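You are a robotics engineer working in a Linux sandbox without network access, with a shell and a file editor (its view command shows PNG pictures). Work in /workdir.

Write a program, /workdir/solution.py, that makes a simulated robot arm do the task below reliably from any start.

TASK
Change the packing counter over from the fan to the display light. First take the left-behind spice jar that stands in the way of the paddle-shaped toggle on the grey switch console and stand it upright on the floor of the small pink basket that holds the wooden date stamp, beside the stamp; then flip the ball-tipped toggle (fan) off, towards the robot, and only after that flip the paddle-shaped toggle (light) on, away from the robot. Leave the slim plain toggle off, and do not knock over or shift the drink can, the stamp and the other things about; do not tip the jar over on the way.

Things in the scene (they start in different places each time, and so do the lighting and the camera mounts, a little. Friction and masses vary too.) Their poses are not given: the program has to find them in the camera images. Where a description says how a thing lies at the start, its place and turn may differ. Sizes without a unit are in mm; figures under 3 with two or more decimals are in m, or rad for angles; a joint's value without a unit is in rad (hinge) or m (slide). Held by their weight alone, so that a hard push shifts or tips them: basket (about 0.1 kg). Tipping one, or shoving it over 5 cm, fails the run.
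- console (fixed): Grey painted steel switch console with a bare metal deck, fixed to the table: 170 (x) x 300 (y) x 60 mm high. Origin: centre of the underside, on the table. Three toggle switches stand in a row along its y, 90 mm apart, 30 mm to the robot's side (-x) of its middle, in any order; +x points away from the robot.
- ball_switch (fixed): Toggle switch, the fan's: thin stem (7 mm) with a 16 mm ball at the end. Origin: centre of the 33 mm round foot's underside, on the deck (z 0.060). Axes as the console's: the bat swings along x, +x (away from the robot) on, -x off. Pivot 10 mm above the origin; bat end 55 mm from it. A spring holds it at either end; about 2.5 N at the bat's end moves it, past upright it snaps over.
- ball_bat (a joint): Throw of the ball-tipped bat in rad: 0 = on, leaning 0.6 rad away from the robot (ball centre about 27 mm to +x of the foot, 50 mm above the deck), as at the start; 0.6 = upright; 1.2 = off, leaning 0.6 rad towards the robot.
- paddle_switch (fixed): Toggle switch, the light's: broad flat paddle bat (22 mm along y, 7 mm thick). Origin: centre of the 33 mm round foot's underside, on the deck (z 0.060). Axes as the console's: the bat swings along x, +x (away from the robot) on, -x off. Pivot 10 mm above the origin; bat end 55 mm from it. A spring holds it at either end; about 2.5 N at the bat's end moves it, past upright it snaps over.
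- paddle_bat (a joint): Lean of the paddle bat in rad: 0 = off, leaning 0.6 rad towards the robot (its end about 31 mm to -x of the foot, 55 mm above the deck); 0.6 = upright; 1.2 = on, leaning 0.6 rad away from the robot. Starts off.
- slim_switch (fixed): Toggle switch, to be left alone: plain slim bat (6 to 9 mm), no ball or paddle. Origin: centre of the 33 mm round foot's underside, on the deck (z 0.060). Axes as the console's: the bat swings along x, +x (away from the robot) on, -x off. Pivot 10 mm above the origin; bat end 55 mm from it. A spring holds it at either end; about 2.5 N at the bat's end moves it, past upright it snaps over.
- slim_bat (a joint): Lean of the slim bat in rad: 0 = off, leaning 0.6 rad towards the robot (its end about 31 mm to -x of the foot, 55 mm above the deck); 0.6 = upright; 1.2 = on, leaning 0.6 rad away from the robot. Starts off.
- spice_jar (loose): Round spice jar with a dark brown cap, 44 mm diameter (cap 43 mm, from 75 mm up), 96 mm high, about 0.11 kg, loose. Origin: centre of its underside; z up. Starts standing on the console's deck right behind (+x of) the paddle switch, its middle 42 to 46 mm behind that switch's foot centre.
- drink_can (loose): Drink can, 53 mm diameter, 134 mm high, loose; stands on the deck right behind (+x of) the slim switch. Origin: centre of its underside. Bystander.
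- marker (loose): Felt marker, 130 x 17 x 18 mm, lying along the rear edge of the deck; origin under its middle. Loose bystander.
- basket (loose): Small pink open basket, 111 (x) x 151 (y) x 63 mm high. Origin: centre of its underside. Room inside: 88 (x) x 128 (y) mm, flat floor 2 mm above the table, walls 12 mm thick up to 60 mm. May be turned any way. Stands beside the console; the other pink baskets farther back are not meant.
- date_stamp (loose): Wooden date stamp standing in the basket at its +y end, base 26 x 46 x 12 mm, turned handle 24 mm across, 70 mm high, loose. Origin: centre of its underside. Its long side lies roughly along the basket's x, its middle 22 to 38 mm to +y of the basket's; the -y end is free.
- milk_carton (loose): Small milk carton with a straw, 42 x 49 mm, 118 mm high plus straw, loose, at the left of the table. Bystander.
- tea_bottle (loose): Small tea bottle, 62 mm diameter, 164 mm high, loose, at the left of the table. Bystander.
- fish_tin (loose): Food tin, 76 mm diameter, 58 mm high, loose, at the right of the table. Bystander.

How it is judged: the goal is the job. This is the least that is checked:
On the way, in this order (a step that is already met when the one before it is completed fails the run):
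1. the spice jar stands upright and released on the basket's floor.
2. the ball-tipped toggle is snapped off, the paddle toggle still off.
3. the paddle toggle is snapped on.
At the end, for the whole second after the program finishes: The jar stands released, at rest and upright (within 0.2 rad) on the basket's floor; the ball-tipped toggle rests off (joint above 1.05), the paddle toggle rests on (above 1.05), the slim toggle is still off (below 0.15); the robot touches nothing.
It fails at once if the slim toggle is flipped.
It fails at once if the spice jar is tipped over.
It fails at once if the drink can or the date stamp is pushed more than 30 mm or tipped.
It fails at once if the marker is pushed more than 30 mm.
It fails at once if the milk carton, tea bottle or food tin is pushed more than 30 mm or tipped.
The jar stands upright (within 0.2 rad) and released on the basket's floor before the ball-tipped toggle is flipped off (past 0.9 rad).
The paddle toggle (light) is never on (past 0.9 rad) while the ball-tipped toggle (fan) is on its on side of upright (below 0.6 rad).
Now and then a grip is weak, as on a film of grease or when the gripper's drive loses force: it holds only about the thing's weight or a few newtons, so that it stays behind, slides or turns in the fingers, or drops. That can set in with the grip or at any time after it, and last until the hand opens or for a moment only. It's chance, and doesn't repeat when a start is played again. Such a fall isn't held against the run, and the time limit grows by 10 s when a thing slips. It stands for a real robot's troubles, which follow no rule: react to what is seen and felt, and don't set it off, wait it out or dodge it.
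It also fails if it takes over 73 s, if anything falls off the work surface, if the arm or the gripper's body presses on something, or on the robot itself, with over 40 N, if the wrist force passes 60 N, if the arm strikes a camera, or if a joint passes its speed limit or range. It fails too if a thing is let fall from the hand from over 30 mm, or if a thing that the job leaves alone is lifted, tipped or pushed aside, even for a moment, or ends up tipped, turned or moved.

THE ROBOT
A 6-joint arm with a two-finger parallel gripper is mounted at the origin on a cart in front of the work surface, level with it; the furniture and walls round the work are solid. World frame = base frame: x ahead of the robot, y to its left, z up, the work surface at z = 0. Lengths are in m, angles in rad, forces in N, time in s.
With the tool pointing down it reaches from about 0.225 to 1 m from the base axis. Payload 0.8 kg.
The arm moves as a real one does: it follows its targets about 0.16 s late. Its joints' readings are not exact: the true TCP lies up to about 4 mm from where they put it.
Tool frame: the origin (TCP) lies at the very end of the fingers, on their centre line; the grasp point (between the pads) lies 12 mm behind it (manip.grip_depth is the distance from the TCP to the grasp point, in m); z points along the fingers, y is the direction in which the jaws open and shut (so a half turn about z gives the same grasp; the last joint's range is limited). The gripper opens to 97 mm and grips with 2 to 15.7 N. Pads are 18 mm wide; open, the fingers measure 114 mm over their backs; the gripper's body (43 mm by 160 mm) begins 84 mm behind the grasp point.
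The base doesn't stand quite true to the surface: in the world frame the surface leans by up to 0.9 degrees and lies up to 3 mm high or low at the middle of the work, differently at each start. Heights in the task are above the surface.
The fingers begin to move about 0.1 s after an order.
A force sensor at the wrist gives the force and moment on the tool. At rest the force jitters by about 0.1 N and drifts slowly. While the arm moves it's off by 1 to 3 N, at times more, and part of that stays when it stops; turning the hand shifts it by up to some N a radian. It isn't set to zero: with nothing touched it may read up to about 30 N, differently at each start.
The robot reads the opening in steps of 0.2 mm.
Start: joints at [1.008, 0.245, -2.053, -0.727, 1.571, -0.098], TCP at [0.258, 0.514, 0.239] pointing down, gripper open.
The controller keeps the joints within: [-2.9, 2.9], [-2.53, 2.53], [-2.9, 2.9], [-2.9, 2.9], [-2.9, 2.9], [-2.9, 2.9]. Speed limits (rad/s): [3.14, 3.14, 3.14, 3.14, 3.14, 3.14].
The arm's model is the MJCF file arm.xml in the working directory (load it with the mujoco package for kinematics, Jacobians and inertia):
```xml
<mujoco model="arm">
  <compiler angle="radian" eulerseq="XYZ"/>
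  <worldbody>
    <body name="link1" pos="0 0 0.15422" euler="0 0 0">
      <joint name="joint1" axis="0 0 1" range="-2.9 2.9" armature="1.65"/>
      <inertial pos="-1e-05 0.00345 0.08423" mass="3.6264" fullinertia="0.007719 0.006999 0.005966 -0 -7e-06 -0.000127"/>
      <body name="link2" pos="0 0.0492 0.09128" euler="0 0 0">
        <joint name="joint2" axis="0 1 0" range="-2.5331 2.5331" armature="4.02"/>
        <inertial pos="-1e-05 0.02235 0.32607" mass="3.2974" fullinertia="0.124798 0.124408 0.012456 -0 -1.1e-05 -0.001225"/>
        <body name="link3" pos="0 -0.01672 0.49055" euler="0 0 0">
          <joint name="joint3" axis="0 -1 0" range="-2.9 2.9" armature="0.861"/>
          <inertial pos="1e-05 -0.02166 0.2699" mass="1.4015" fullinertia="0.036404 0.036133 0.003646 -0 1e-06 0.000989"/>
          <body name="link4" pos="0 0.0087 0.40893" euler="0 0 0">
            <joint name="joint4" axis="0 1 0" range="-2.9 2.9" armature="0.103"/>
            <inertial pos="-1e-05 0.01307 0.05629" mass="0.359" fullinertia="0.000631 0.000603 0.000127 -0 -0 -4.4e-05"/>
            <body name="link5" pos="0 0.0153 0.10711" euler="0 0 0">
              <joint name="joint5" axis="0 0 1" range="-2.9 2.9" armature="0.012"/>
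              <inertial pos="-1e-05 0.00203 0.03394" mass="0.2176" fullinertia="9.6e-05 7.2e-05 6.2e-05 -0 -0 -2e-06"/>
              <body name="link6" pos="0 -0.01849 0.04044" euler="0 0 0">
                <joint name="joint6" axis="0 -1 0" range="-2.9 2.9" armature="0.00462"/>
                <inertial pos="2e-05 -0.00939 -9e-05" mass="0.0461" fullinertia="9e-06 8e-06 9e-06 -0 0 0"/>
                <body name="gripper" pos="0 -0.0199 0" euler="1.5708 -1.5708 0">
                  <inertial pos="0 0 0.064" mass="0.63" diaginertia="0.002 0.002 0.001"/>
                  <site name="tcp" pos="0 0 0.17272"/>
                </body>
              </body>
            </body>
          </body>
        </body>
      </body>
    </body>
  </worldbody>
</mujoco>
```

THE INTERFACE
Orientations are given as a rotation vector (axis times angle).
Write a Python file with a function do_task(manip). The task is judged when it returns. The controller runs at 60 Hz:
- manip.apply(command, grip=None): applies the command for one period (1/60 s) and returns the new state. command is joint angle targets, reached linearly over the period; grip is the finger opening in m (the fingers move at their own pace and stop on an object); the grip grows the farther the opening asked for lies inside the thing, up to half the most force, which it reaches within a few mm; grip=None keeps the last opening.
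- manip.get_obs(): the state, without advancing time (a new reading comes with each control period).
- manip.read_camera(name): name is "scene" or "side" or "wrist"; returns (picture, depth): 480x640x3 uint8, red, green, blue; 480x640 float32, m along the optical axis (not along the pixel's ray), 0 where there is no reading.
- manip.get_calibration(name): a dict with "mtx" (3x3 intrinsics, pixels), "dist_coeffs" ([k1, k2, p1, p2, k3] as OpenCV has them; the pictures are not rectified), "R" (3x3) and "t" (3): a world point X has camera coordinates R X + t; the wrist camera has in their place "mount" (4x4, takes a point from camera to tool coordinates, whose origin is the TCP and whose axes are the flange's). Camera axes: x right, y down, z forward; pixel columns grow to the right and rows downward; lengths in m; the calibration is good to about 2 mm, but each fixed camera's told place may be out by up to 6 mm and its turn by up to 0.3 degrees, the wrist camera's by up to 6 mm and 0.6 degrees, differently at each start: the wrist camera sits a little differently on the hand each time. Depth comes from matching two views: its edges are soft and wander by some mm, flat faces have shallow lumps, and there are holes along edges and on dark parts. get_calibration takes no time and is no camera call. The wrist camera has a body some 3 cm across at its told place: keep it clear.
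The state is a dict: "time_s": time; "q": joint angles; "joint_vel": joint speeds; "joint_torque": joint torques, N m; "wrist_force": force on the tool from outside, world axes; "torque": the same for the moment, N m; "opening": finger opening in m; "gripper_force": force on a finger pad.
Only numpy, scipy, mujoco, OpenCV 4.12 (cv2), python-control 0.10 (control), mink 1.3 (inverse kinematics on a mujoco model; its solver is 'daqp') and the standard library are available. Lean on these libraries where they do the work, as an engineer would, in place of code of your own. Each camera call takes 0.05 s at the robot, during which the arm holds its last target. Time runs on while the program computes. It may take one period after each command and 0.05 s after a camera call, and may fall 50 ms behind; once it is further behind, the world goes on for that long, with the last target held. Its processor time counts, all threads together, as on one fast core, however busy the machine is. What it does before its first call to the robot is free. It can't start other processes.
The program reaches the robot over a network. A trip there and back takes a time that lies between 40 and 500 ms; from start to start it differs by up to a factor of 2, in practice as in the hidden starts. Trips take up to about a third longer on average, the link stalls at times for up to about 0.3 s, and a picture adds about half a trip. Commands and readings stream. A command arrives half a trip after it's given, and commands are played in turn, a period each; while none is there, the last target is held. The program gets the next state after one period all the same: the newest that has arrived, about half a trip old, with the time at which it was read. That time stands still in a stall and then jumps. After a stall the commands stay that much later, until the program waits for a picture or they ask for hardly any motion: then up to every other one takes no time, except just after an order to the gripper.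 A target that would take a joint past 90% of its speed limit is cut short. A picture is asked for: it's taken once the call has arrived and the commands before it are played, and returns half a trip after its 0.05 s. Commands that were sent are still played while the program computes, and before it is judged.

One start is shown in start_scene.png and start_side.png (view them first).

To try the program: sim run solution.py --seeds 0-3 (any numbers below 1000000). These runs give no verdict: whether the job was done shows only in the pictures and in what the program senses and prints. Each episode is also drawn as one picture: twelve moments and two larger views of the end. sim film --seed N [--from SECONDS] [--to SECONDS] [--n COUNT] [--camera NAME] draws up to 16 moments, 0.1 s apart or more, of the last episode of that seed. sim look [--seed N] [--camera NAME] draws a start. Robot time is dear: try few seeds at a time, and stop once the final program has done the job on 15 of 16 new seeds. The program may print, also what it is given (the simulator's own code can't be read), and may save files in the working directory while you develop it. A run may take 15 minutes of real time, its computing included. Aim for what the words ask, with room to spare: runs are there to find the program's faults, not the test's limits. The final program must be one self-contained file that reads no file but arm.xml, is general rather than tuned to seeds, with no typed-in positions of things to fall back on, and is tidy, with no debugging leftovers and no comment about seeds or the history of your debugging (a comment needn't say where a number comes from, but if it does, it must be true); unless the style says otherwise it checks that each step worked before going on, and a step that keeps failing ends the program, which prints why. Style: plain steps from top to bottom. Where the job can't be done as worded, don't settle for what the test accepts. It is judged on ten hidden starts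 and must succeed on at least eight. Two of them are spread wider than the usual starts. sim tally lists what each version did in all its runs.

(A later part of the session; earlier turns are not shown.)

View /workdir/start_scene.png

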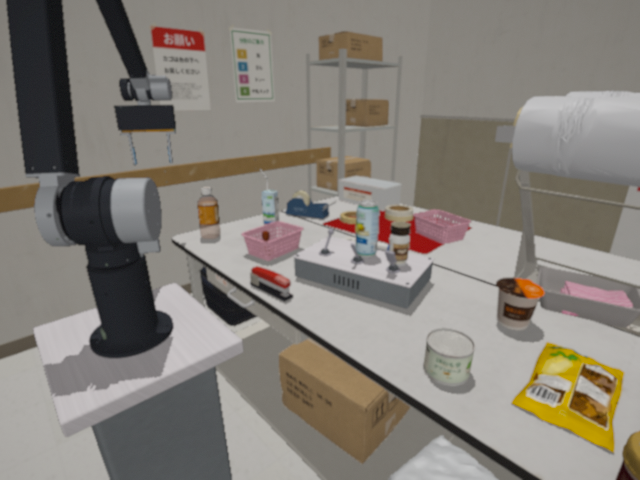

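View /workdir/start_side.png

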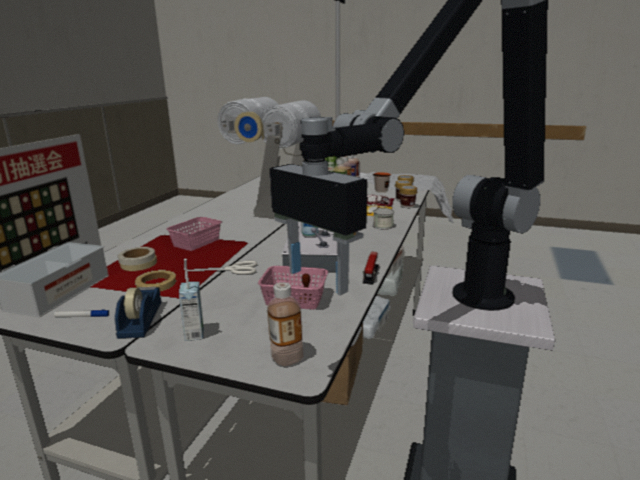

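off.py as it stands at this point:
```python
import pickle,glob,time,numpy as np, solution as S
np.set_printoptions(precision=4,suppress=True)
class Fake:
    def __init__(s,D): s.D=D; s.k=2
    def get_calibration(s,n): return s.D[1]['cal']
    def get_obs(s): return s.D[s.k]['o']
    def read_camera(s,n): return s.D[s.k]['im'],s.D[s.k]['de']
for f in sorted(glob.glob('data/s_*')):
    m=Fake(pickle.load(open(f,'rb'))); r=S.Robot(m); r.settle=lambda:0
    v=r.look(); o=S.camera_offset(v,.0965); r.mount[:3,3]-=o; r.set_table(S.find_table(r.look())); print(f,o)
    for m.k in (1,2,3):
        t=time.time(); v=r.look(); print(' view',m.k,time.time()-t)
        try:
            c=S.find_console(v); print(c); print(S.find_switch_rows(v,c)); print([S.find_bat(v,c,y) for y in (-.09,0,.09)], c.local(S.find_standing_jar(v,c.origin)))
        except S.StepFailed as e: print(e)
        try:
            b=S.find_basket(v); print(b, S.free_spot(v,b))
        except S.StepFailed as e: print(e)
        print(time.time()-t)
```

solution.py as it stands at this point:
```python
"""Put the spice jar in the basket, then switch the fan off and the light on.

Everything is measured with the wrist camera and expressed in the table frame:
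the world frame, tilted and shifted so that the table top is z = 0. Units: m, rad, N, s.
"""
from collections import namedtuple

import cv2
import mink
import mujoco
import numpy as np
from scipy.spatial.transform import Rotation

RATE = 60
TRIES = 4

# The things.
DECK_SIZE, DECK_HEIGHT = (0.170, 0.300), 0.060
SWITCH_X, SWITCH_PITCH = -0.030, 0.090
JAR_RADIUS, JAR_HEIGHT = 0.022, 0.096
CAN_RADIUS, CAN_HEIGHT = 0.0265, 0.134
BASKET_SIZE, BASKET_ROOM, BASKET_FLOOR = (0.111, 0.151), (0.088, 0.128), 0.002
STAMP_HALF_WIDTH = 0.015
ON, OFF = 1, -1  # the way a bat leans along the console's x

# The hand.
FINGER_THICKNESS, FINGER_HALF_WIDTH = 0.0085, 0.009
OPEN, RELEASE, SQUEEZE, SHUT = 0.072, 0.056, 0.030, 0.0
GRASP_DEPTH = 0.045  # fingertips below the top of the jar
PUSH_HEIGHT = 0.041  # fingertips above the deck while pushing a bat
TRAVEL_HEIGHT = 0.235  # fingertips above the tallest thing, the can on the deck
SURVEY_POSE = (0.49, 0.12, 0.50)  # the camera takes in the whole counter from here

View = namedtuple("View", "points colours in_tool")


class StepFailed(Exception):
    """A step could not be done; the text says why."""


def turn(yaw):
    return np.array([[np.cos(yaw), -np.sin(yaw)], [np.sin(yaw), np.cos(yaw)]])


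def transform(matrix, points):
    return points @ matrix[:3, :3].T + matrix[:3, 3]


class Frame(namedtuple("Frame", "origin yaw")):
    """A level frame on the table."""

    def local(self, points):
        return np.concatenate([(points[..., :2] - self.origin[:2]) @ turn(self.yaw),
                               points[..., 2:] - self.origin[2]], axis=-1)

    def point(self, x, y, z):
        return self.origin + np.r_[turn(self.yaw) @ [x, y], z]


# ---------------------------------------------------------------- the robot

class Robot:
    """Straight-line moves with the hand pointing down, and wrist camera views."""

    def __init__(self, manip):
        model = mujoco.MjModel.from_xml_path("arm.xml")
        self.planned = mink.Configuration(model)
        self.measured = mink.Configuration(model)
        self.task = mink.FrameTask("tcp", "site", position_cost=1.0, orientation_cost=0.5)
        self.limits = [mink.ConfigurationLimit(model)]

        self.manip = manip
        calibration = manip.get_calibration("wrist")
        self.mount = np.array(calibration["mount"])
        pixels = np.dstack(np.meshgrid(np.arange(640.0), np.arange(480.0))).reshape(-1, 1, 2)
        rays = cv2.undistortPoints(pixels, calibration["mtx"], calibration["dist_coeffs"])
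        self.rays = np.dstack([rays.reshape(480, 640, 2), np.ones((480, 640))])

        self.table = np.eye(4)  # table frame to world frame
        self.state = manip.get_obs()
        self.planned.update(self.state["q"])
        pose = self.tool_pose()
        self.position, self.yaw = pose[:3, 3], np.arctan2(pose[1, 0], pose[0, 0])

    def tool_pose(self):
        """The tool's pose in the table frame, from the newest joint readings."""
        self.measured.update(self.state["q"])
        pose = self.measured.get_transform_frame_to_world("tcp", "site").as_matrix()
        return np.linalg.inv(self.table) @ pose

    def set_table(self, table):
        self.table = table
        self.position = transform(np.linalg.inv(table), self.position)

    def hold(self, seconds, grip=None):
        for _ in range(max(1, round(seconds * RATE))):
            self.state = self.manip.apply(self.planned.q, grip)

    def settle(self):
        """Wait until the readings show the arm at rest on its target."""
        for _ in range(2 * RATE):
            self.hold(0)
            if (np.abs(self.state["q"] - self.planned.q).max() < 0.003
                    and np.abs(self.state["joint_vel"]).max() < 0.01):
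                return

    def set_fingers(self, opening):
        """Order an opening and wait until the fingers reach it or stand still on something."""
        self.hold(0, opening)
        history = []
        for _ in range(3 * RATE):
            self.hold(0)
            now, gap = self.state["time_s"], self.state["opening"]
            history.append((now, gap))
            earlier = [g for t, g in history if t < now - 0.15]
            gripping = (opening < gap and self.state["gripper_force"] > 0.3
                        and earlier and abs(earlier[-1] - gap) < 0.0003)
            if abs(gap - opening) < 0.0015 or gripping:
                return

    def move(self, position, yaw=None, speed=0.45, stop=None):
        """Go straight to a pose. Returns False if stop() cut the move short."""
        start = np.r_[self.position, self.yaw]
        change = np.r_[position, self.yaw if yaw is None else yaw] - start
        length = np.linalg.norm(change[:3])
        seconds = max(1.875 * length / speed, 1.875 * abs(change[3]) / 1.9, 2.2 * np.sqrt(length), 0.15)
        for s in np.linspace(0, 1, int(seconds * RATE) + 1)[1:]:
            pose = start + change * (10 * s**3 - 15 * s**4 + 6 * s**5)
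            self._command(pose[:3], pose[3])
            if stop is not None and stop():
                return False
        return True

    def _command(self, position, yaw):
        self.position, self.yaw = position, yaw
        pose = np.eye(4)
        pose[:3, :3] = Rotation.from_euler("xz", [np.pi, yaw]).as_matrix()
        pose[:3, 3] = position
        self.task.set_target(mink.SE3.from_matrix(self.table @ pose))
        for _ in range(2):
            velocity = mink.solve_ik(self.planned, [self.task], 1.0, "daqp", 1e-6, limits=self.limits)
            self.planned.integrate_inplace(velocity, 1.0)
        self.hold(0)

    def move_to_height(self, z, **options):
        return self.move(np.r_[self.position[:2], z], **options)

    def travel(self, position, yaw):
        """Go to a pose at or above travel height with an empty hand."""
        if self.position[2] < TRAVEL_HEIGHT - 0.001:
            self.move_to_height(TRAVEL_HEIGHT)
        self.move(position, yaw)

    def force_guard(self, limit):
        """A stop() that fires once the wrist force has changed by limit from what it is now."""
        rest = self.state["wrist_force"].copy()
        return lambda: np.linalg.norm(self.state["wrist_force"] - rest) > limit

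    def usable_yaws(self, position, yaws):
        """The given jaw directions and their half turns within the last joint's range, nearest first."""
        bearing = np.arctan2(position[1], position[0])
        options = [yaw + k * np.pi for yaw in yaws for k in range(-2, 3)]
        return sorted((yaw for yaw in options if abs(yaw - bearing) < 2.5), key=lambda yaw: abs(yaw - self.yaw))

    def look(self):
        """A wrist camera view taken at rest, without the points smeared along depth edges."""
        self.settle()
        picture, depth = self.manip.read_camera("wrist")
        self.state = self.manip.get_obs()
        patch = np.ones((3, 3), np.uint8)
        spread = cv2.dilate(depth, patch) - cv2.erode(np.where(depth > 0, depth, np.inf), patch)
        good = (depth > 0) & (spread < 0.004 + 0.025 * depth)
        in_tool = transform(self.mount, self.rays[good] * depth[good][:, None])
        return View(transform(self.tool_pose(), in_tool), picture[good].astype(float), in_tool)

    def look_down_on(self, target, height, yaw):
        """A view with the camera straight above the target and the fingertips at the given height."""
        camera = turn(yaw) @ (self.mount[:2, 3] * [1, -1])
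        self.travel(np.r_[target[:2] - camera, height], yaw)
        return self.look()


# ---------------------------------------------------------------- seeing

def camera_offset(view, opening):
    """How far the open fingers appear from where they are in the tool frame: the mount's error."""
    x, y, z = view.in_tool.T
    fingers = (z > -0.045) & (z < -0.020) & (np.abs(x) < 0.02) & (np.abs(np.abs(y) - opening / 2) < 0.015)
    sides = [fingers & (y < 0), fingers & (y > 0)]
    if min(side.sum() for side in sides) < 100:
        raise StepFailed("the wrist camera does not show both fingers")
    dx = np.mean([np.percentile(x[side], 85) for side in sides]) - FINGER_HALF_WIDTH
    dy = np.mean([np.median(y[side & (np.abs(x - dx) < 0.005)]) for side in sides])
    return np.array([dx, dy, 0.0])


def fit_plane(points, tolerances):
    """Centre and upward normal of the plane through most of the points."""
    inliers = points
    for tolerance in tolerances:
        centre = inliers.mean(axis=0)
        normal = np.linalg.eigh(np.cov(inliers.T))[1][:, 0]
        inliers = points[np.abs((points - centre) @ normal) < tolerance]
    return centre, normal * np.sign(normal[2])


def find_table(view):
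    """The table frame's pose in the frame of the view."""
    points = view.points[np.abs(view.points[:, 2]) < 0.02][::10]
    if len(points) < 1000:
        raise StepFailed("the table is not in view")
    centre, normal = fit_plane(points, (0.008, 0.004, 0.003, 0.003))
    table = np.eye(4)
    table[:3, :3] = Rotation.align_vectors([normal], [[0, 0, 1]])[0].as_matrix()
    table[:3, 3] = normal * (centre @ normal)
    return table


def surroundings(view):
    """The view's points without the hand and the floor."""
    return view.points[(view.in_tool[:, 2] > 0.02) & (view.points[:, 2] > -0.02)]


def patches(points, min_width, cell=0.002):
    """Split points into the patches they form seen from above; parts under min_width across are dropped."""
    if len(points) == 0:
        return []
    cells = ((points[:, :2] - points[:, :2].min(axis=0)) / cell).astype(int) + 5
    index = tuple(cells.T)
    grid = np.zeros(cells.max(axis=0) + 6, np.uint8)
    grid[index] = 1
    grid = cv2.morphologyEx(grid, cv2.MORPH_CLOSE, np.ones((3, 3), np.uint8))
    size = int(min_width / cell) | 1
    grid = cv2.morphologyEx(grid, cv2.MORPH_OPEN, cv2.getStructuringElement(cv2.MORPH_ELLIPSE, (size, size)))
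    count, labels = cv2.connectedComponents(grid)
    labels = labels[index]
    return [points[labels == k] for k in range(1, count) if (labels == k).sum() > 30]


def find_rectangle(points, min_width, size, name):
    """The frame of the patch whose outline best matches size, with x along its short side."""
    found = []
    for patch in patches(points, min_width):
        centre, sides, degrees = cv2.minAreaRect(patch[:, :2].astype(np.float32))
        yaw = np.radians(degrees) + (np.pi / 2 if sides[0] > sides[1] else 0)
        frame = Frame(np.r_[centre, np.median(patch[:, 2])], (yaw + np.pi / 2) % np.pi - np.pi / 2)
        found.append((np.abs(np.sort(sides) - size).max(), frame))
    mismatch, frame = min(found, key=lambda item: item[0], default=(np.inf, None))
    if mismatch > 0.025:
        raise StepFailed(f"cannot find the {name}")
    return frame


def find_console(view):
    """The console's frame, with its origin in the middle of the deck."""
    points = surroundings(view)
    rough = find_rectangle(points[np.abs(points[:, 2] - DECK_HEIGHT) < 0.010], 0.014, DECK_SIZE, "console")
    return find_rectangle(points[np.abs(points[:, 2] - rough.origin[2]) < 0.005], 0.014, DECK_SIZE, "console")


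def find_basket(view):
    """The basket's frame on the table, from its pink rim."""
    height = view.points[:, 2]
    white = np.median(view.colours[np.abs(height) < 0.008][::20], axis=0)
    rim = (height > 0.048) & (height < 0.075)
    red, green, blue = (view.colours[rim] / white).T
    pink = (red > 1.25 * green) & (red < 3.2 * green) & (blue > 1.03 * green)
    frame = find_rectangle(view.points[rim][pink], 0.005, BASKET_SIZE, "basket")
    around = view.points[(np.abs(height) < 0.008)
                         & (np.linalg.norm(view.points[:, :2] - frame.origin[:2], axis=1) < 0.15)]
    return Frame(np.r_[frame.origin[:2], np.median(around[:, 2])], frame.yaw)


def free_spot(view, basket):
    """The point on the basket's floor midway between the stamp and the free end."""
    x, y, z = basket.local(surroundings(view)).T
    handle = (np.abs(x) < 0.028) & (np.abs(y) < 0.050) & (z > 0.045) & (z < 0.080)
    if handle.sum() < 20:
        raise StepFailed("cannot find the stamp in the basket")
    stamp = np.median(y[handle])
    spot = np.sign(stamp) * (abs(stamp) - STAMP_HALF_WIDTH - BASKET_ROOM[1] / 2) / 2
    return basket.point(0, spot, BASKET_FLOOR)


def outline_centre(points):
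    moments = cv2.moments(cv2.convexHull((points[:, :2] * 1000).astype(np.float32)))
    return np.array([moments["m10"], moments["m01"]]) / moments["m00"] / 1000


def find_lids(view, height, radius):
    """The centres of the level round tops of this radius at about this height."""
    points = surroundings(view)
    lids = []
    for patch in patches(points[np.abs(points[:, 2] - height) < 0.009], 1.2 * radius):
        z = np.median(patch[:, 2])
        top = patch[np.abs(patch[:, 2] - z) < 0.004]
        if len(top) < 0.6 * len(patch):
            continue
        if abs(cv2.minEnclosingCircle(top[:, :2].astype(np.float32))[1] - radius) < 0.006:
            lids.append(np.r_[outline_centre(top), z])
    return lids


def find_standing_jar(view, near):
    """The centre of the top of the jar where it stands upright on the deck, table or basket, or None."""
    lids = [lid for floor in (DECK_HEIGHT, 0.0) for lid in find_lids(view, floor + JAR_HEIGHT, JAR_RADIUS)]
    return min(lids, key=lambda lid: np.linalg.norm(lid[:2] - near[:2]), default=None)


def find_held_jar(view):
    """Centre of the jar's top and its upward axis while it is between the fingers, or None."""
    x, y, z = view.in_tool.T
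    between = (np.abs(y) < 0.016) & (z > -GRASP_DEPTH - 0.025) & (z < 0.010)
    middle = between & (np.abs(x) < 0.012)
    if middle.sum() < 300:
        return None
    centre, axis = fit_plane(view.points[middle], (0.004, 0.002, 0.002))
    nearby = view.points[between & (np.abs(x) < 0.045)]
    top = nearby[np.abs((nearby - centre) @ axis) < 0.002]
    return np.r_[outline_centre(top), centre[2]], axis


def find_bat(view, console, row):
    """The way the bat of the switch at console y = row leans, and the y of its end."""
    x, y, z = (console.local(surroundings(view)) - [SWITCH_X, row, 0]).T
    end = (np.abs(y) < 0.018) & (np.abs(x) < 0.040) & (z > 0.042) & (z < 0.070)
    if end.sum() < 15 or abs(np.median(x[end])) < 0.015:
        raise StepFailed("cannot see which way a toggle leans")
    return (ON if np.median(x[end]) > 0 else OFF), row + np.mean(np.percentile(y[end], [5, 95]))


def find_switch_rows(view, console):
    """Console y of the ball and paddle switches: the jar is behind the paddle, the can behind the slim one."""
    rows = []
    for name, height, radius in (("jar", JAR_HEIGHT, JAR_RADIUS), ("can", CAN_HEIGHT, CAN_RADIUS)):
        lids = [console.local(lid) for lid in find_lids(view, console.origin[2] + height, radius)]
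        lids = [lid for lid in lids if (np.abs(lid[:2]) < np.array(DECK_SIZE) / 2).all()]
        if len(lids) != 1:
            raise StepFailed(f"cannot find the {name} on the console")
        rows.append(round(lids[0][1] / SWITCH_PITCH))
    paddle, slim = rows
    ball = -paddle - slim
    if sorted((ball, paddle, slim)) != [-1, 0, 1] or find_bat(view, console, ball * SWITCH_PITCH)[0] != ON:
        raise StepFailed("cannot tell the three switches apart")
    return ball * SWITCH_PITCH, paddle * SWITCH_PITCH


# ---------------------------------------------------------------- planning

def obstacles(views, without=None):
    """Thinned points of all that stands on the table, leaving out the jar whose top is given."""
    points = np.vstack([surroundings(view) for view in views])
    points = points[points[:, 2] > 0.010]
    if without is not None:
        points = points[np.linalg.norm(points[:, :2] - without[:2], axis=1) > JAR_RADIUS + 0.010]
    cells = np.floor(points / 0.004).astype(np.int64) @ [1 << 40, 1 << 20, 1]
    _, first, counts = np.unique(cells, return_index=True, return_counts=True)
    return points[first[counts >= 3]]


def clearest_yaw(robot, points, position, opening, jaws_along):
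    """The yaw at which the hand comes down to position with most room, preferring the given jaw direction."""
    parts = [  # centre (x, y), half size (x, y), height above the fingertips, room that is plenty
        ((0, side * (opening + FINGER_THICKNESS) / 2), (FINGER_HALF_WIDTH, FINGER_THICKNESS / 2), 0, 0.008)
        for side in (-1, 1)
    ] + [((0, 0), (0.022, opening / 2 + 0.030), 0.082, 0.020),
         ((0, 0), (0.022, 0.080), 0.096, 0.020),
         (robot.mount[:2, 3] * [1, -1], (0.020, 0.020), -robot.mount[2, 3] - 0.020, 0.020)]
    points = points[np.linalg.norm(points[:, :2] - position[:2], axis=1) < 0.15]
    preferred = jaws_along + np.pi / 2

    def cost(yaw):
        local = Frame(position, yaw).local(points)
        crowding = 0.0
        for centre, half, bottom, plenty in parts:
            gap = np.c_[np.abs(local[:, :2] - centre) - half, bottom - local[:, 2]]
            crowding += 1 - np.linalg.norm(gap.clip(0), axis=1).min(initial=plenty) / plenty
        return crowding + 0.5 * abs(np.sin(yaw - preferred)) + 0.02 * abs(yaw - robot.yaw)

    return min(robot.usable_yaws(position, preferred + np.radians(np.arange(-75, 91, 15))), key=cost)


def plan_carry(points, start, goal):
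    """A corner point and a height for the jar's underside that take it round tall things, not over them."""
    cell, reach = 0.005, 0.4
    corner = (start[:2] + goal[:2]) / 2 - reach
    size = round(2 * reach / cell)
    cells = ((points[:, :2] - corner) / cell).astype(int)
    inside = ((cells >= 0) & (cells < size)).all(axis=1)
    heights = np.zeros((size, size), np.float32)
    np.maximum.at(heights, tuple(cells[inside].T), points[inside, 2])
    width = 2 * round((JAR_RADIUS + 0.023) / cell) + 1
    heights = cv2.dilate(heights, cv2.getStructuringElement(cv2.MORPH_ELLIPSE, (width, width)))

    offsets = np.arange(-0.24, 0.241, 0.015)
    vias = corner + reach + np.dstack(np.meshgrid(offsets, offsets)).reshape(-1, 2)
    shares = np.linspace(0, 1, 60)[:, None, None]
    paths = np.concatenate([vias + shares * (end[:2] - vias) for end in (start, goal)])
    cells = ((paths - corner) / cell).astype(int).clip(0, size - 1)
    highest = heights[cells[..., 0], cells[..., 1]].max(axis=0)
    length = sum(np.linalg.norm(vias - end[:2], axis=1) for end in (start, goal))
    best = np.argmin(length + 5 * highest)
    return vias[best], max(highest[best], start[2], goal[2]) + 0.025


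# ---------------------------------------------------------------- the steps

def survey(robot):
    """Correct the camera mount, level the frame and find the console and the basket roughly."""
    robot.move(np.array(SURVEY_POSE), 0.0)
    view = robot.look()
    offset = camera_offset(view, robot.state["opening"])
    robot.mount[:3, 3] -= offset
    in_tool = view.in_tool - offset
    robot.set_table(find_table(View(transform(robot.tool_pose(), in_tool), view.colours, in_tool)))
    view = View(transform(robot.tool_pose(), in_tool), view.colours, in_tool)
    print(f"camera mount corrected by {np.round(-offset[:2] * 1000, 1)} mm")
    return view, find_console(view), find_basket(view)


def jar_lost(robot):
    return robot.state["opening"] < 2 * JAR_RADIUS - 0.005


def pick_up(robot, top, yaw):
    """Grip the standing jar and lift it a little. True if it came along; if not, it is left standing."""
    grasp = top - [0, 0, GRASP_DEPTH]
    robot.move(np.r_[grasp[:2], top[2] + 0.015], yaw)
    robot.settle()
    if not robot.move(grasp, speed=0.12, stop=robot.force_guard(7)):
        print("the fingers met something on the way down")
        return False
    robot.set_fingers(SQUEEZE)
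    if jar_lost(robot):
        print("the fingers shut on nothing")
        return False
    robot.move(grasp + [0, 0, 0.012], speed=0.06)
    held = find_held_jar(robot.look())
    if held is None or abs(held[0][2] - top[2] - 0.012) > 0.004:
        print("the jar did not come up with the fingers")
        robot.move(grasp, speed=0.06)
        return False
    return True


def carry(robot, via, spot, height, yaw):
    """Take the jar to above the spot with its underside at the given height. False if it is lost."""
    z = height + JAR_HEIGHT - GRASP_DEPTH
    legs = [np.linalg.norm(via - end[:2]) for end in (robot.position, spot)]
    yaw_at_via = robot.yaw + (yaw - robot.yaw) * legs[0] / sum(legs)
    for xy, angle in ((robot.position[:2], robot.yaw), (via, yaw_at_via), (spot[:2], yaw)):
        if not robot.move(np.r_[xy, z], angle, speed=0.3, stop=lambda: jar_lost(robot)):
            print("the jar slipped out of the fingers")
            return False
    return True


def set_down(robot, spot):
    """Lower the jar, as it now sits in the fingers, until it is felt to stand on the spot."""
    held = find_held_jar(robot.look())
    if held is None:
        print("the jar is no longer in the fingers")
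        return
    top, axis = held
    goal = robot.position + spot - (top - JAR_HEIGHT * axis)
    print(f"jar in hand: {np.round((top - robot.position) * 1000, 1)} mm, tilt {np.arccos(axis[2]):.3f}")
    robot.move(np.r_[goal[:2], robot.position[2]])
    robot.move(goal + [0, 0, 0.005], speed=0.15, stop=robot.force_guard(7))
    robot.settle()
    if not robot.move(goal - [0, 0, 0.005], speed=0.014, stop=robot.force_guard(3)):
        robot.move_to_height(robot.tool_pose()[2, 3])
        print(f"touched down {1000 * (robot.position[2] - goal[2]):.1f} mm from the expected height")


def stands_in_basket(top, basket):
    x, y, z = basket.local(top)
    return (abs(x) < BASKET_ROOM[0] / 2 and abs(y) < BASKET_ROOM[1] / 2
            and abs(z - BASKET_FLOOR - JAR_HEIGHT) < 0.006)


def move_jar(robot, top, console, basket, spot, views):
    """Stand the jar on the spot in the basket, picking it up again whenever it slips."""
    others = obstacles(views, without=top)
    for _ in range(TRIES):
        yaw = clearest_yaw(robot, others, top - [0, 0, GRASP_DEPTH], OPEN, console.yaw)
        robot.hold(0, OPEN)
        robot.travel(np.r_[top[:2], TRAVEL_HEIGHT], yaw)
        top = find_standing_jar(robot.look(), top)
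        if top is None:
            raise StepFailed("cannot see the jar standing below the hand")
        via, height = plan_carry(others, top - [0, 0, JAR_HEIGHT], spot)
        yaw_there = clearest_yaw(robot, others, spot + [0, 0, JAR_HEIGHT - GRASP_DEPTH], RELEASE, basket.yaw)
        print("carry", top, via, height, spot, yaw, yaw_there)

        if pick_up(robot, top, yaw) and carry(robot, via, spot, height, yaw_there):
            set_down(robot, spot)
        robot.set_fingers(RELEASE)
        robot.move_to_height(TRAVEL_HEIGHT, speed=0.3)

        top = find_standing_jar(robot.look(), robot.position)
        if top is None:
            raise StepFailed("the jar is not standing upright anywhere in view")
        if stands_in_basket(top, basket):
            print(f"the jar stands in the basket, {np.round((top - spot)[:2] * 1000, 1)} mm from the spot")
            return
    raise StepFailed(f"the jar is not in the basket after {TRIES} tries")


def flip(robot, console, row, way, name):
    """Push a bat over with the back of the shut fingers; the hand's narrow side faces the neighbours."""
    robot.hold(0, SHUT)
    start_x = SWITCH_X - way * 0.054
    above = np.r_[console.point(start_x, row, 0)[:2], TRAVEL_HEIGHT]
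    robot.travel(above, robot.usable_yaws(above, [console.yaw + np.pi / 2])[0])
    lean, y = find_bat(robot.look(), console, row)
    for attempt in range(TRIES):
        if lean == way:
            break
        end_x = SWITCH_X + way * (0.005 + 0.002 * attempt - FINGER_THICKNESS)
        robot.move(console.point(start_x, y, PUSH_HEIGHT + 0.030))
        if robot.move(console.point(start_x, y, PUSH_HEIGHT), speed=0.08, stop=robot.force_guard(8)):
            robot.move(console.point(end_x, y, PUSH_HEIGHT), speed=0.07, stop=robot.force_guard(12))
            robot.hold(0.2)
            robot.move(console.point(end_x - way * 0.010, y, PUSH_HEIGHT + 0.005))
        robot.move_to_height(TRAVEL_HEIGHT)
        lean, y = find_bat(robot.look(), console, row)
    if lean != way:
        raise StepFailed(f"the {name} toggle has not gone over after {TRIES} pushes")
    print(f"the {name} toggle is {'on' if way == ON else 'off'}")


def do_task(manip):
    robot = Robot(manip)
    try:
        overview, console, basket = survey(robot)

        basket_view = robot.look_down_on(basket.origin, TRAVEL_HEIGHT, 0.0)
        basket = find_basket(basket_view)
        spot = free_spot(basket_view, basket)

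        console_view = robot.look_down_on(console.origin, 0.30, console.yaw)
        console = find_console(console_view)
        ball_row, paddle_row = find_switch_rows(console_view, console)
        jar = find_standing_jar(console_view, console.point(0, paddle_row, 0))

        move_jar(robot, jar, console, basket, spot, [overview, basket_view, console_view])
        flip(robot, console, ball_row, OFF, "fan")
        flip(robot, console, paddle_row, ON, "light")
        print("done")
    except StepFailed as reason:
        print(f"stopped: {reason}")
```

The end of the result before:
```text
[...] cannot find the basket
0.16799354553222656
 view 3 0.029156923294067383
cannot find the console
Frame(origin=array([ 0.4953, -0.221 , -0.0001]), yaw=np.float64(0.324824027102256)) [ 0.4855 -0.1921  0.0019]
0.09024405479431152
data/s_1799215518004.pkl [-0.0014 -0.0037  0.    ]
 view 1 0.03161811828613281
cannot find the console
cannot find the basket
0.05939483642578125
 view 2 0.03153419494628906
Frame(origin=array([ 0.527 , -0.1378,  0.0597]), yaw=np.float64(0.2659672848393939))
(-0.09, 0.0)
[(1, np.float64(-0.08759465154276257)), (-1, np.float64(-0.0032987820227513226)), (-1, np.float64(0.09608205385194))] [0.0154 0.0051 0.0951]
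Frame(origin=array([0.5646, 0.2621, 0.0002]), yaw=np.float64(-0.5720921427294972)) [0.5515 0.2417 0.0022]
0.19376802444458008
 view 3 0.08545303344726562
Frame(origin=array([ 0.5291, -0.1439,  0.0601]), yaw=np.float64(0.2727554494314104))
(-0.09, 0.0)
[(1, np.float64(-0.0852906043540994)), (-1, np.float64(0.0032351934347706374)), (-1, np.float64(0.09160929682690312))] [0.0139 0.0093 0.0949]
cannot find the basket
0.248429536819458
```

```bash
cd /workdir; cat > off2.py <<'E'
exec(open('off.py').read().split('for f in')[0])
import cv2
rows=[]
for f in sorted(glob.glob('data/s_*')):
    m=Fake(pickle.load(open(f,'rb'))); r=S.Robot(m); r.settle=lambda:0
    v=r.look(); o=S.camera_offset(v,.0965); r.mount[:3,3]-=o; r.set_table(S.find_table(r.look())); print(f,o)
    row=[]
    for m.k in (1,2,3):
        v=r.look(); p=S.surroundings(v); p=p[np.argsort(p[:,2])]
        im=np.zeros((500,640,3),np.uint8); u=((.45-p[:,1])*750).astype(int); w=((.85-p[:,0])*750).astype(int); g=(u>=0)&(u<640)&(w>=0)&(w<500)
        im[w[g],u[g]]=cv2.applyColorMap(np.uint8(np.clip(p[g,2]/.2+.1,0,1)*255)[:,None],cv2.COLORMAP_TURBO)[:,0]; row.append(im)
        print(m.k,S.find_lids(v,.156,.022),S.find_lids(v,.194,.0265),[ np.round(cv2.minAreaRect(q[:,:2].astype('f4'))[1],3) for q in S.patches(p[abs(p[:,2]-.06)<.01],.014)])
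    rows.append(np.hstack(row))
cv2.imwrite('m.png',np.vstack(rows))
E
python off2.py
```

View /workdir/m.png

```text
data/s_1799215517920.pkl [0.001  0.0002 0.    ]
1 [] [] [array([0.011, 0.012]), array([0.152, 0.059]), array([0.013, 0.012]), array([0.018, 0.017]), array([0.012, 0.012]), array([0.013, 0.01 ]), array([0.023, 0.012]), array([0.015, 0.011])]
2 [array([ 0.4696, -0.1091,  0.1556])] [] [array([0.014, 0.039]), array([0.14 , 0.063]), array([0.012, 0.012]), array([0.122, 0.07 ]), array([0.217, 0.171])]
3 [array([ 0.468 , -0.11  ,  0.1568])] [array([ 0.4591, -0.1947,  0.1917])] [array([0.017, 0.064]), array([0.148, 0.073]), array([0.013, 0.011]), array([0.09 , 0.085]), array([0.034, 0.013]), array([0.181, 0.171]), array([0.079, 0.071]), array([0.013, 0.023]), array([0.013, 0.024]), array([0.012, 0.023])]
data/s_1799215517964.pkl [-0.0036  0.0007  0.    ]
1 [array([0.4097, 0.3993, 0.163 ]), array([0.5118, 0.0458, 0.1559])] [array([0.4888, 0.2462, 0.1913])] [array([0.017, 0.045]), array([0.172, 0.061]), array([0.173, 0.237]), array([0.011, 0.02 ])]
2 [array([0.513 , 0.0451, 0.1559])] [array([0.4905, 0.2448, 0.1908])] [array([0.037, 0.014]), array([0.057, 0.055]), array([0.172, 0.303]), array([0.012, 0.019]), array([0.015, 0.034]), array([0.014, 0.024]), array([0.014, 0.017])]
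3 [array([0.5132, 0.0434, 0.1553])] [] [array([0.013, 0.028]), array([0.172, 0.306]), array([0.015, 0.011]), array([0.02 , 0.013]), array([0.014, 0.015]), array([0.029, 0.018])]
data/s_1799215518004.pkl [-0.0014 -0.0037  0.    ]
1 [] [] [array([0.169, 0.089]), array([0.021, 0.017]), array([0.016, 0.011]), array([0.011, 0.015]), array([0.019, 0.011])]
2 [array([ 0.5405, -0.1289,  0.1548])] [array([ 0.5224, -0.051 ,  0.1895])] [array([0.168, 0.295]), array([0.065, 0.124]), array([0.021, 0.012]), array([0.014, 0.017]), array([0.017, 0.019]), array([0.015, 0.023]), array([0.012, 0.01 ]), array([0.014, 0.025])]
3 [array([ 0.54  , -0.1311,  0.155 ])] [array([ 0.521 , -0.0535,  0.1897])] [array([0.013, 0.035]), array([0.172, 0.303]), array([0.02 , 0.013]), array([0.013, 0.011]), array([0.012, 0.012]), array([0.019, 0.017])]
```

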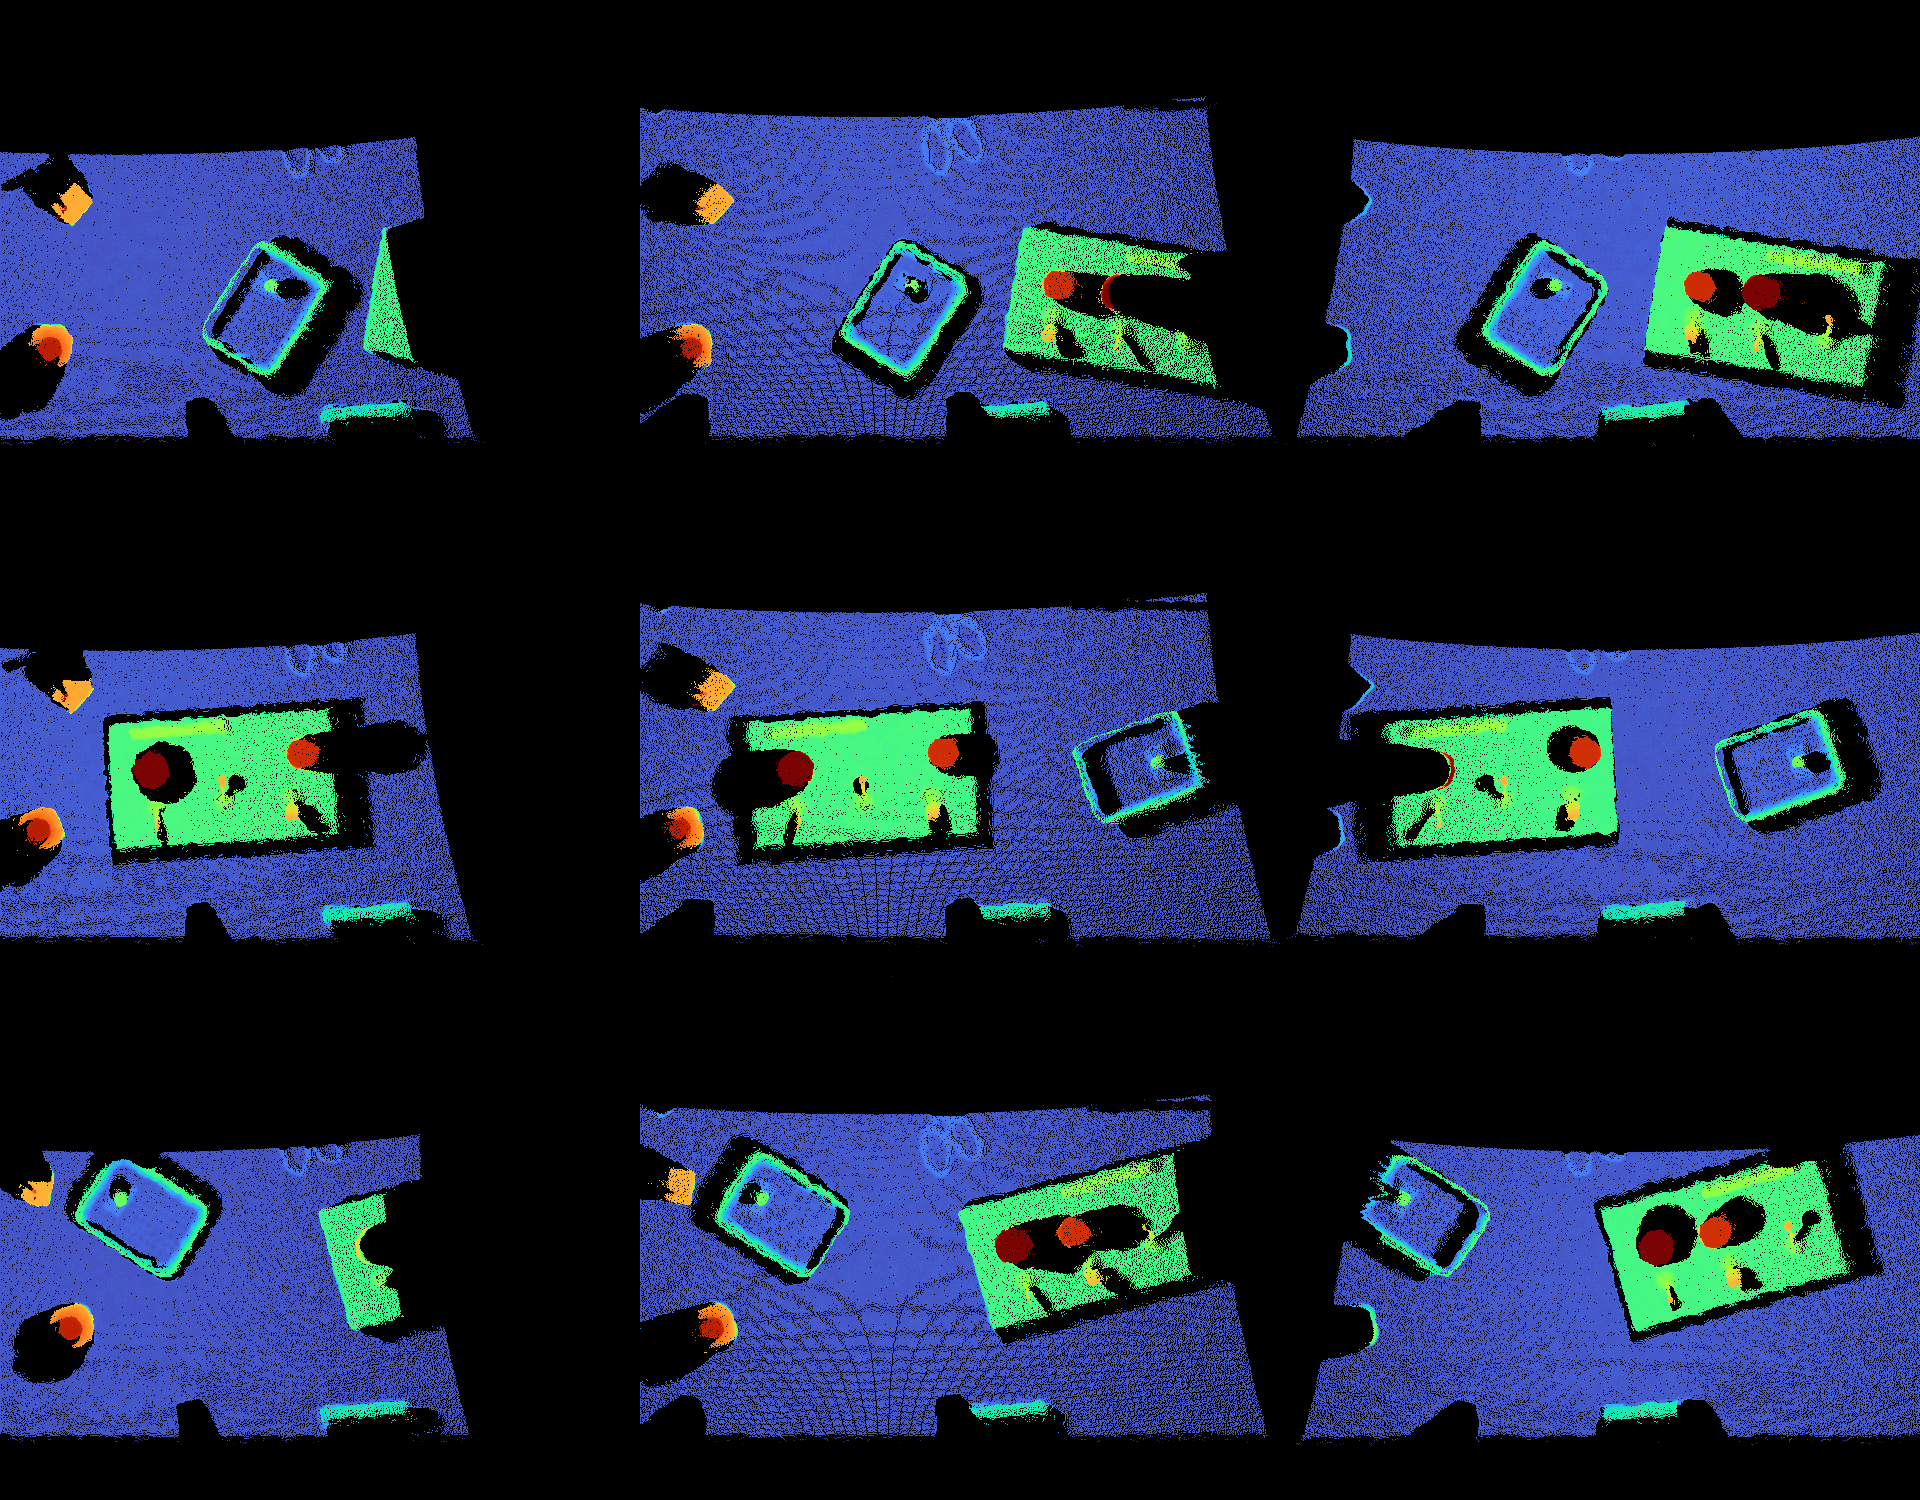

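```bash
cd /workdir; cat > ed.py <<'E'
import re
s=open('solution.py').read()
def rep(a,b):
    global s
    assert s.count(a)==1,(s.count(a),a); s=s.replace(a,b)
def between(a,b,new):
    global s
    i=s.index(a); j=s.index(b,i); s=s[:i]+new+s[j:]
rep('View = namedtuple("View", "points colours in_tool")\n\n\n','\n')
rep('''# ---------------------------------------------------------------- the robot
''','''class View:
    """A wrist camera picture with its depth points, less those smeared along edges."""

    def __init__(self, picture, depth, rays, mount, tool_pose):
        patch = np.ones((3, 3), np.uint8)
        spread = cv2.dilate(depth, patch) - cv2.erode(np.where(depth > 0, depth, np.inf), patch)
        self.good = (depth > 0) & (spread < 0.004 + 0.025 * depth)
        self.picture, self.depth, self.rays = picture, depth, rays
        self.camera = tool_pose @ mount
        self.in_tool = transform(mount, rays[self.good] * depth[self.good][:, None])
        self.points = transform(tool_pose, self.in_tool)
        self.scene = self.points[(self.in_tool[:, 2] > 0.02) & (self.points[:, 2] > -0.02)]  # no hand, no floor

    def on_level(self, pixels, z):
        """Where the rays through (column, row) pixels meet the level z."""
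        rays = self.rays[pixels[:, 1], pixels[:, 0]] @ self.camera[:3, :3].T
        return self.camera[:3, 3] + rays * (z - self.camera[2, 3]) / rays[:, 2:]


# ---------------------------------------------------------------- the robot
''')
between('    def look(self):','    def look_down_on','''    def look(self):
        """A wrist camera view taken at rest."""
        self.settle()
        picture, depth = self.manip.read_camera("wrist")
        self.state = self.manip.get_obs()
        return self.view_of(picture, depth)

    def view_of(self, picture, depth):
        return View(picture, depth, self.rays, self.mount, self.tool_pose())

''')
between('def surroundings','def patches','')
s=s.replace('surroundings(view)','view.scene')
between('def find_rectangle','def free_spot','''def fit_rectangle(points, z, size):
    """The frame of the rectangle round the points, x along its short side, and its misfit to size."""
    centre, sides, degrees = cv2.minAreaRect(points[:, :2].astype(np.float32))
    yaw = np.radians(degrees) + (np.pi / 2 if sides[0] > sides[1] else 0)
    return Frame(np.r_[centre, z], (yaw + np.pi / 2) % np.pi - np.pi / 2), np.abs(np.sort(sides) - size).max()


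def find_console(view):
    """The console's frame, with its origin in the middle of the deck, and the misfit of its outline."""
    height = view.scene[:, 2] - DECK_HEIGHT
    found = patches(view.scene[(height > -0.010) & (height < 0.025)], 0.014, cell=0.003)
    if not found:
        raise StepFailed("cannot find the console")
    deck = max(found, key=len)
    z = np.median(deck[:, 2])
    return fit_rectangle(deck[np.abs(deck[:, 2] - z) < 0.004], z, DECK_SIZE)


def find_basket(view):
    """The basket's frame on the table, from the pink outline of its rim, and the misfit of that outline."""
    on_table = np.abs(view.points[:, 2]) < 0.008
    white = np.median(view.picture[view.good][on_table][::20], axis=0)
    red, green, blue = cv2.split(cv2.blur(view.picture.astype(np.float32), (3, 3)) / white)
    pink = (red > 1.25 * green) & (red < 3.2 * green) & (blue > 1.03 * green) & (red > 0.15)
    pink = cv2.morphologyEx(pink.astype(np.uint8), cv2.MORPH_OPEN, np.ones((2, 2), np.uint8), anchor=(0, 0))
    pink = cv2.morphologyEx(pink, cv2.MORPH_CLOSE, np.ones((7, 7), np.uint8))
    outlines = cv2.findContours(pink, cv2.RETR_EXTERNAL, cv2.CHAIN_APPROX_SIMPLE)[0]
    outline = max(outlines, key=cv2.contourArea, default=None)
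    if outline is None or cv2.contourArea(outline) < 1000:
        raise StepFailed("cannot find the basket")
    outline = outline[:, 0]
    middle = view.on_level(outline, BASKET_RIM).mean(axis=0)
    table = view.points[on_table]
    z = np.median(table[np.linalg.norm(table[:, :2] - middle[:2], axis=1) < 0.15, 2])
    return fit_rectangle(view.on_level(outline, z + BASKET_RIM), z, BASKET_SIZE)


''')
rep('''    pink = cv2.morphologyEx(pink.astype(np.uint8), cv2.MORPH_OPEN, np.ones((2, 2), np.uint8), anchor=(0, 0))
    pink = cv2.morphologyEx(pink, cv2.MORPH_CLOSE, np.ones((7, 7), np.uint8))
''','''    pink = cv2.morphologyEx(cv2.medianBlur(pink.astype(np.uint8), 3), cv2.MORPH_CLOSE, np.ones((7, 7), np.uint8))
''')
rep('BASKET_SIZE, BASKET_ROOM, BASKET_FLOOR = (0.111, 0.151), (0.088, 0.128), 0.002','BASKET_SIZE, BASKET_ROOM = (0.111, 0.151), (0.088, 0.128)\nBASKET_FLOOR, BASKET_RIM = 0.002, 0.060')
between('    in_tool = view.in_tool - offset','def jar_lost','''    robot.set_table(find_table(robot.view_of(view.picture, view.depth)))
    view = robot.view_of(view.picture, view.depth)
    print(f"camera mount corrected by {np.round(-offset[:2] * 1000, 1)} mm")
    return view, find_console(view)[0], find_basket(view)[0]


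def inspect(robot, find, frame, height, name):
    """Measure a thing from straight above, moving over it again until its whole outline fits."""
    for _ in range(TRIES):
        view = robot.look_down_on(frame.origin, height, np.clip(frame.yaw, -0.4, 0.4))
        frame, misfit = find(view)
        print(name, frame, misfit)
        if misfit < 0.010 and np.linalg.norm(frame.origin[:2] - view.camera[:2, 3]) < 0.03:
            return view, frame
    raise StepFailed(f"the {name}'s outline does not fit its size")


''')
between('        basket_view = robot.look','        ball_row, paddle_row','''        basket_view, basket = inspect(robot, find_basket, basket, 0.26, "basket")
        spot = free_spot(basket_view, basket)

        console_view, console = inspect(robot, find_console, console, 0.32, "console")
''')
open('solution.py','w').write(s)
E
python ed.py; sed -i 's/c=S.find_console(v); print(c)/c,e=S.find_console(v); print(c,e)/; s/b=S.find_basket(v); print(b,/b,e=S.find_basket(v); print(b,e,/' off.py; python off.py
```

```text
data/s_1799215517920.pkl [0.001  0.0002 0.    ]
 view 1 0.02589869499206543
Frame(origin=array([ 0.449 , -0.0754,  0.0587]), yaw=np.float64(1.430169570171862)) 0.15394784808158873
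cannot find the jar on the console
Frame(origin=array([ 0.4382,  0.0986, -0.0008]), yaw=np.float64(1.0029633110177358)) 0.014384822487831114 [0.4177 0.1117 0.0012]
0.07923698425292969
 view 2 0.028367280960083008
Frame(origin=array([ 0.4426, -0.1879,  0.0604]), yaw=np.float64(-0.15859297396892735)) 0.012489247322082508
cannot find the can on the console
Frame(origin=array([0.4376, 0.0973, 0.0003]), yaw=np.float64(1.0007505570470165)) 0.011088804841041563 [0.4182 0.1097 0.0023]
0.08442831039428711
 view 3 0.06062150001525879
Frame(origin=array([ 0.4408, -0.1969,  0.0613]), yaw=np.float64(-0.16401450415805563)) 0.0019248855113983276
(-0.09, 0.09)
[(1, np.float64(-0.08631775431522075)), (-1, np.float64(0.008625071828713369)), (-1, np.float64(0.09580535588436073))] [0.0127 0.0901 0.0954]
Frame(origin=array([0.4383, 0.0969, 0.0009]), yaw=np.float64(1.003388151790631)) 0.010580055952072148 [0.4195 0.1089 0.0029]
0.17331814765930176
data/s_1799215517964.pkl [-0.0036  0.0007  0.    ]
 view 1 0.027109146118164062
Frame(origin=array([0.4776, 0.153 , 0.0607]), yaw=np.float64(0.06340089403086457)) 0.0003750455379486206
(0.0, -0.09)
[(-1, np.float64(-0.09073704983593651)), (1, np.float64(0.0010237491335910957)), (-1, np.float64(0.0908598444581842))] [ 0.0273 -0.1091  0.0952]
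cannot find the basket
0.10561656951904297
 view 2 0.03137993812561035
Frame(origin=array([0.4789, 0.1523, 0.0604]), yaw=np.float64(0.06238074936936355)) 0.001462864875793446
(0.0, -0.09)
[(-1, np.float64(-0.08986860388677834)), (1, np.float64(0.0009142166606240733)), (-1, np.float64(0.08958186444740796))] [ 0.0274 -0.1091  0.0955]
Frame(origin=array([ 0.4899, -0.2052,  0.0002]), yaw=np.float64(0.33241659950153113)) 0.018980436563491826 [ 0.4824 -0.1833  0.0022]
0.16207027435302734
 view 3 0.05107617378234863
Frame(origin=array([0.4797, 0.1541, 0.0596]), yaw=np.float64(0.06196485515325567)) 0.0011547935009002808
cannot find the can on the console
Frame(origin=array([ 0.4939, -0.2153, -0.0001]), yaw=np.float64(0.3405538882122683)) 0.012633614778518681 [ 0.4847 -0.1893  0.0019]
0.12012600898742676
data/s_1799215518004.pkl [-0.0014 -0.0037  0.    ]
 view 1 0.10257387161254883
Frame(origin=array([ 0.4993, -0.0376,  0.0584]), yaw=np.float64(-1.3127641135157186)) 0.13177030086517333
cannot find the jar on the console
Frame(origin=array([ 0.5649,  0.2609, -0.0008]), yaw=np.float64(-0.5700453702737169)) 0.011278630733489989 [0.5526 0.2417 0.0012]
0.1532762050628662
 view 2 0.02304530143737793
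Frame(origin=array([ 0.5276, -0.1382,  0.06  ]), yaw=np.float64(0.26777174292549066)) 0.005375462770462025
(-0.09, 0.0)
[(1, np.float64(-0.08712886195167047)), (-1, np.float64(-0.0029902583026361314)), (-1, np.float64(0.09617089166220892))] [0.015  0.0055 0.0948]
Frame(origin=array([0.5636, 0.2603, 0.0002]), yaw=np.float64(-0.5709815379759071)) 0.009159781575202947 [0.5511 0.2408 0.0022]
0.11281538009643555
 view 3 0.02581501007080078
Frame(origin=array([ 0.529 , -0.1436,  0.0603]), yaw=np.float64(0.2727554494314104)) 0.0009709775447845348
(-0.09, 0.0)
[(1, np.float64(-0.08560002298222678)), (-1, np.float64(0.0030229566074129305)), (-1, np.float64(0.09131236654944187))] [0.0139 0.0091 0.0948]
Frame(origin=array([ 0.5587,  0.2522, -0.0001]), yaw=np.float64(-0.5836362802647184)) 0.021650873661041264 [0.5474 0.2351 0.0019]
0.12291860580444336
```

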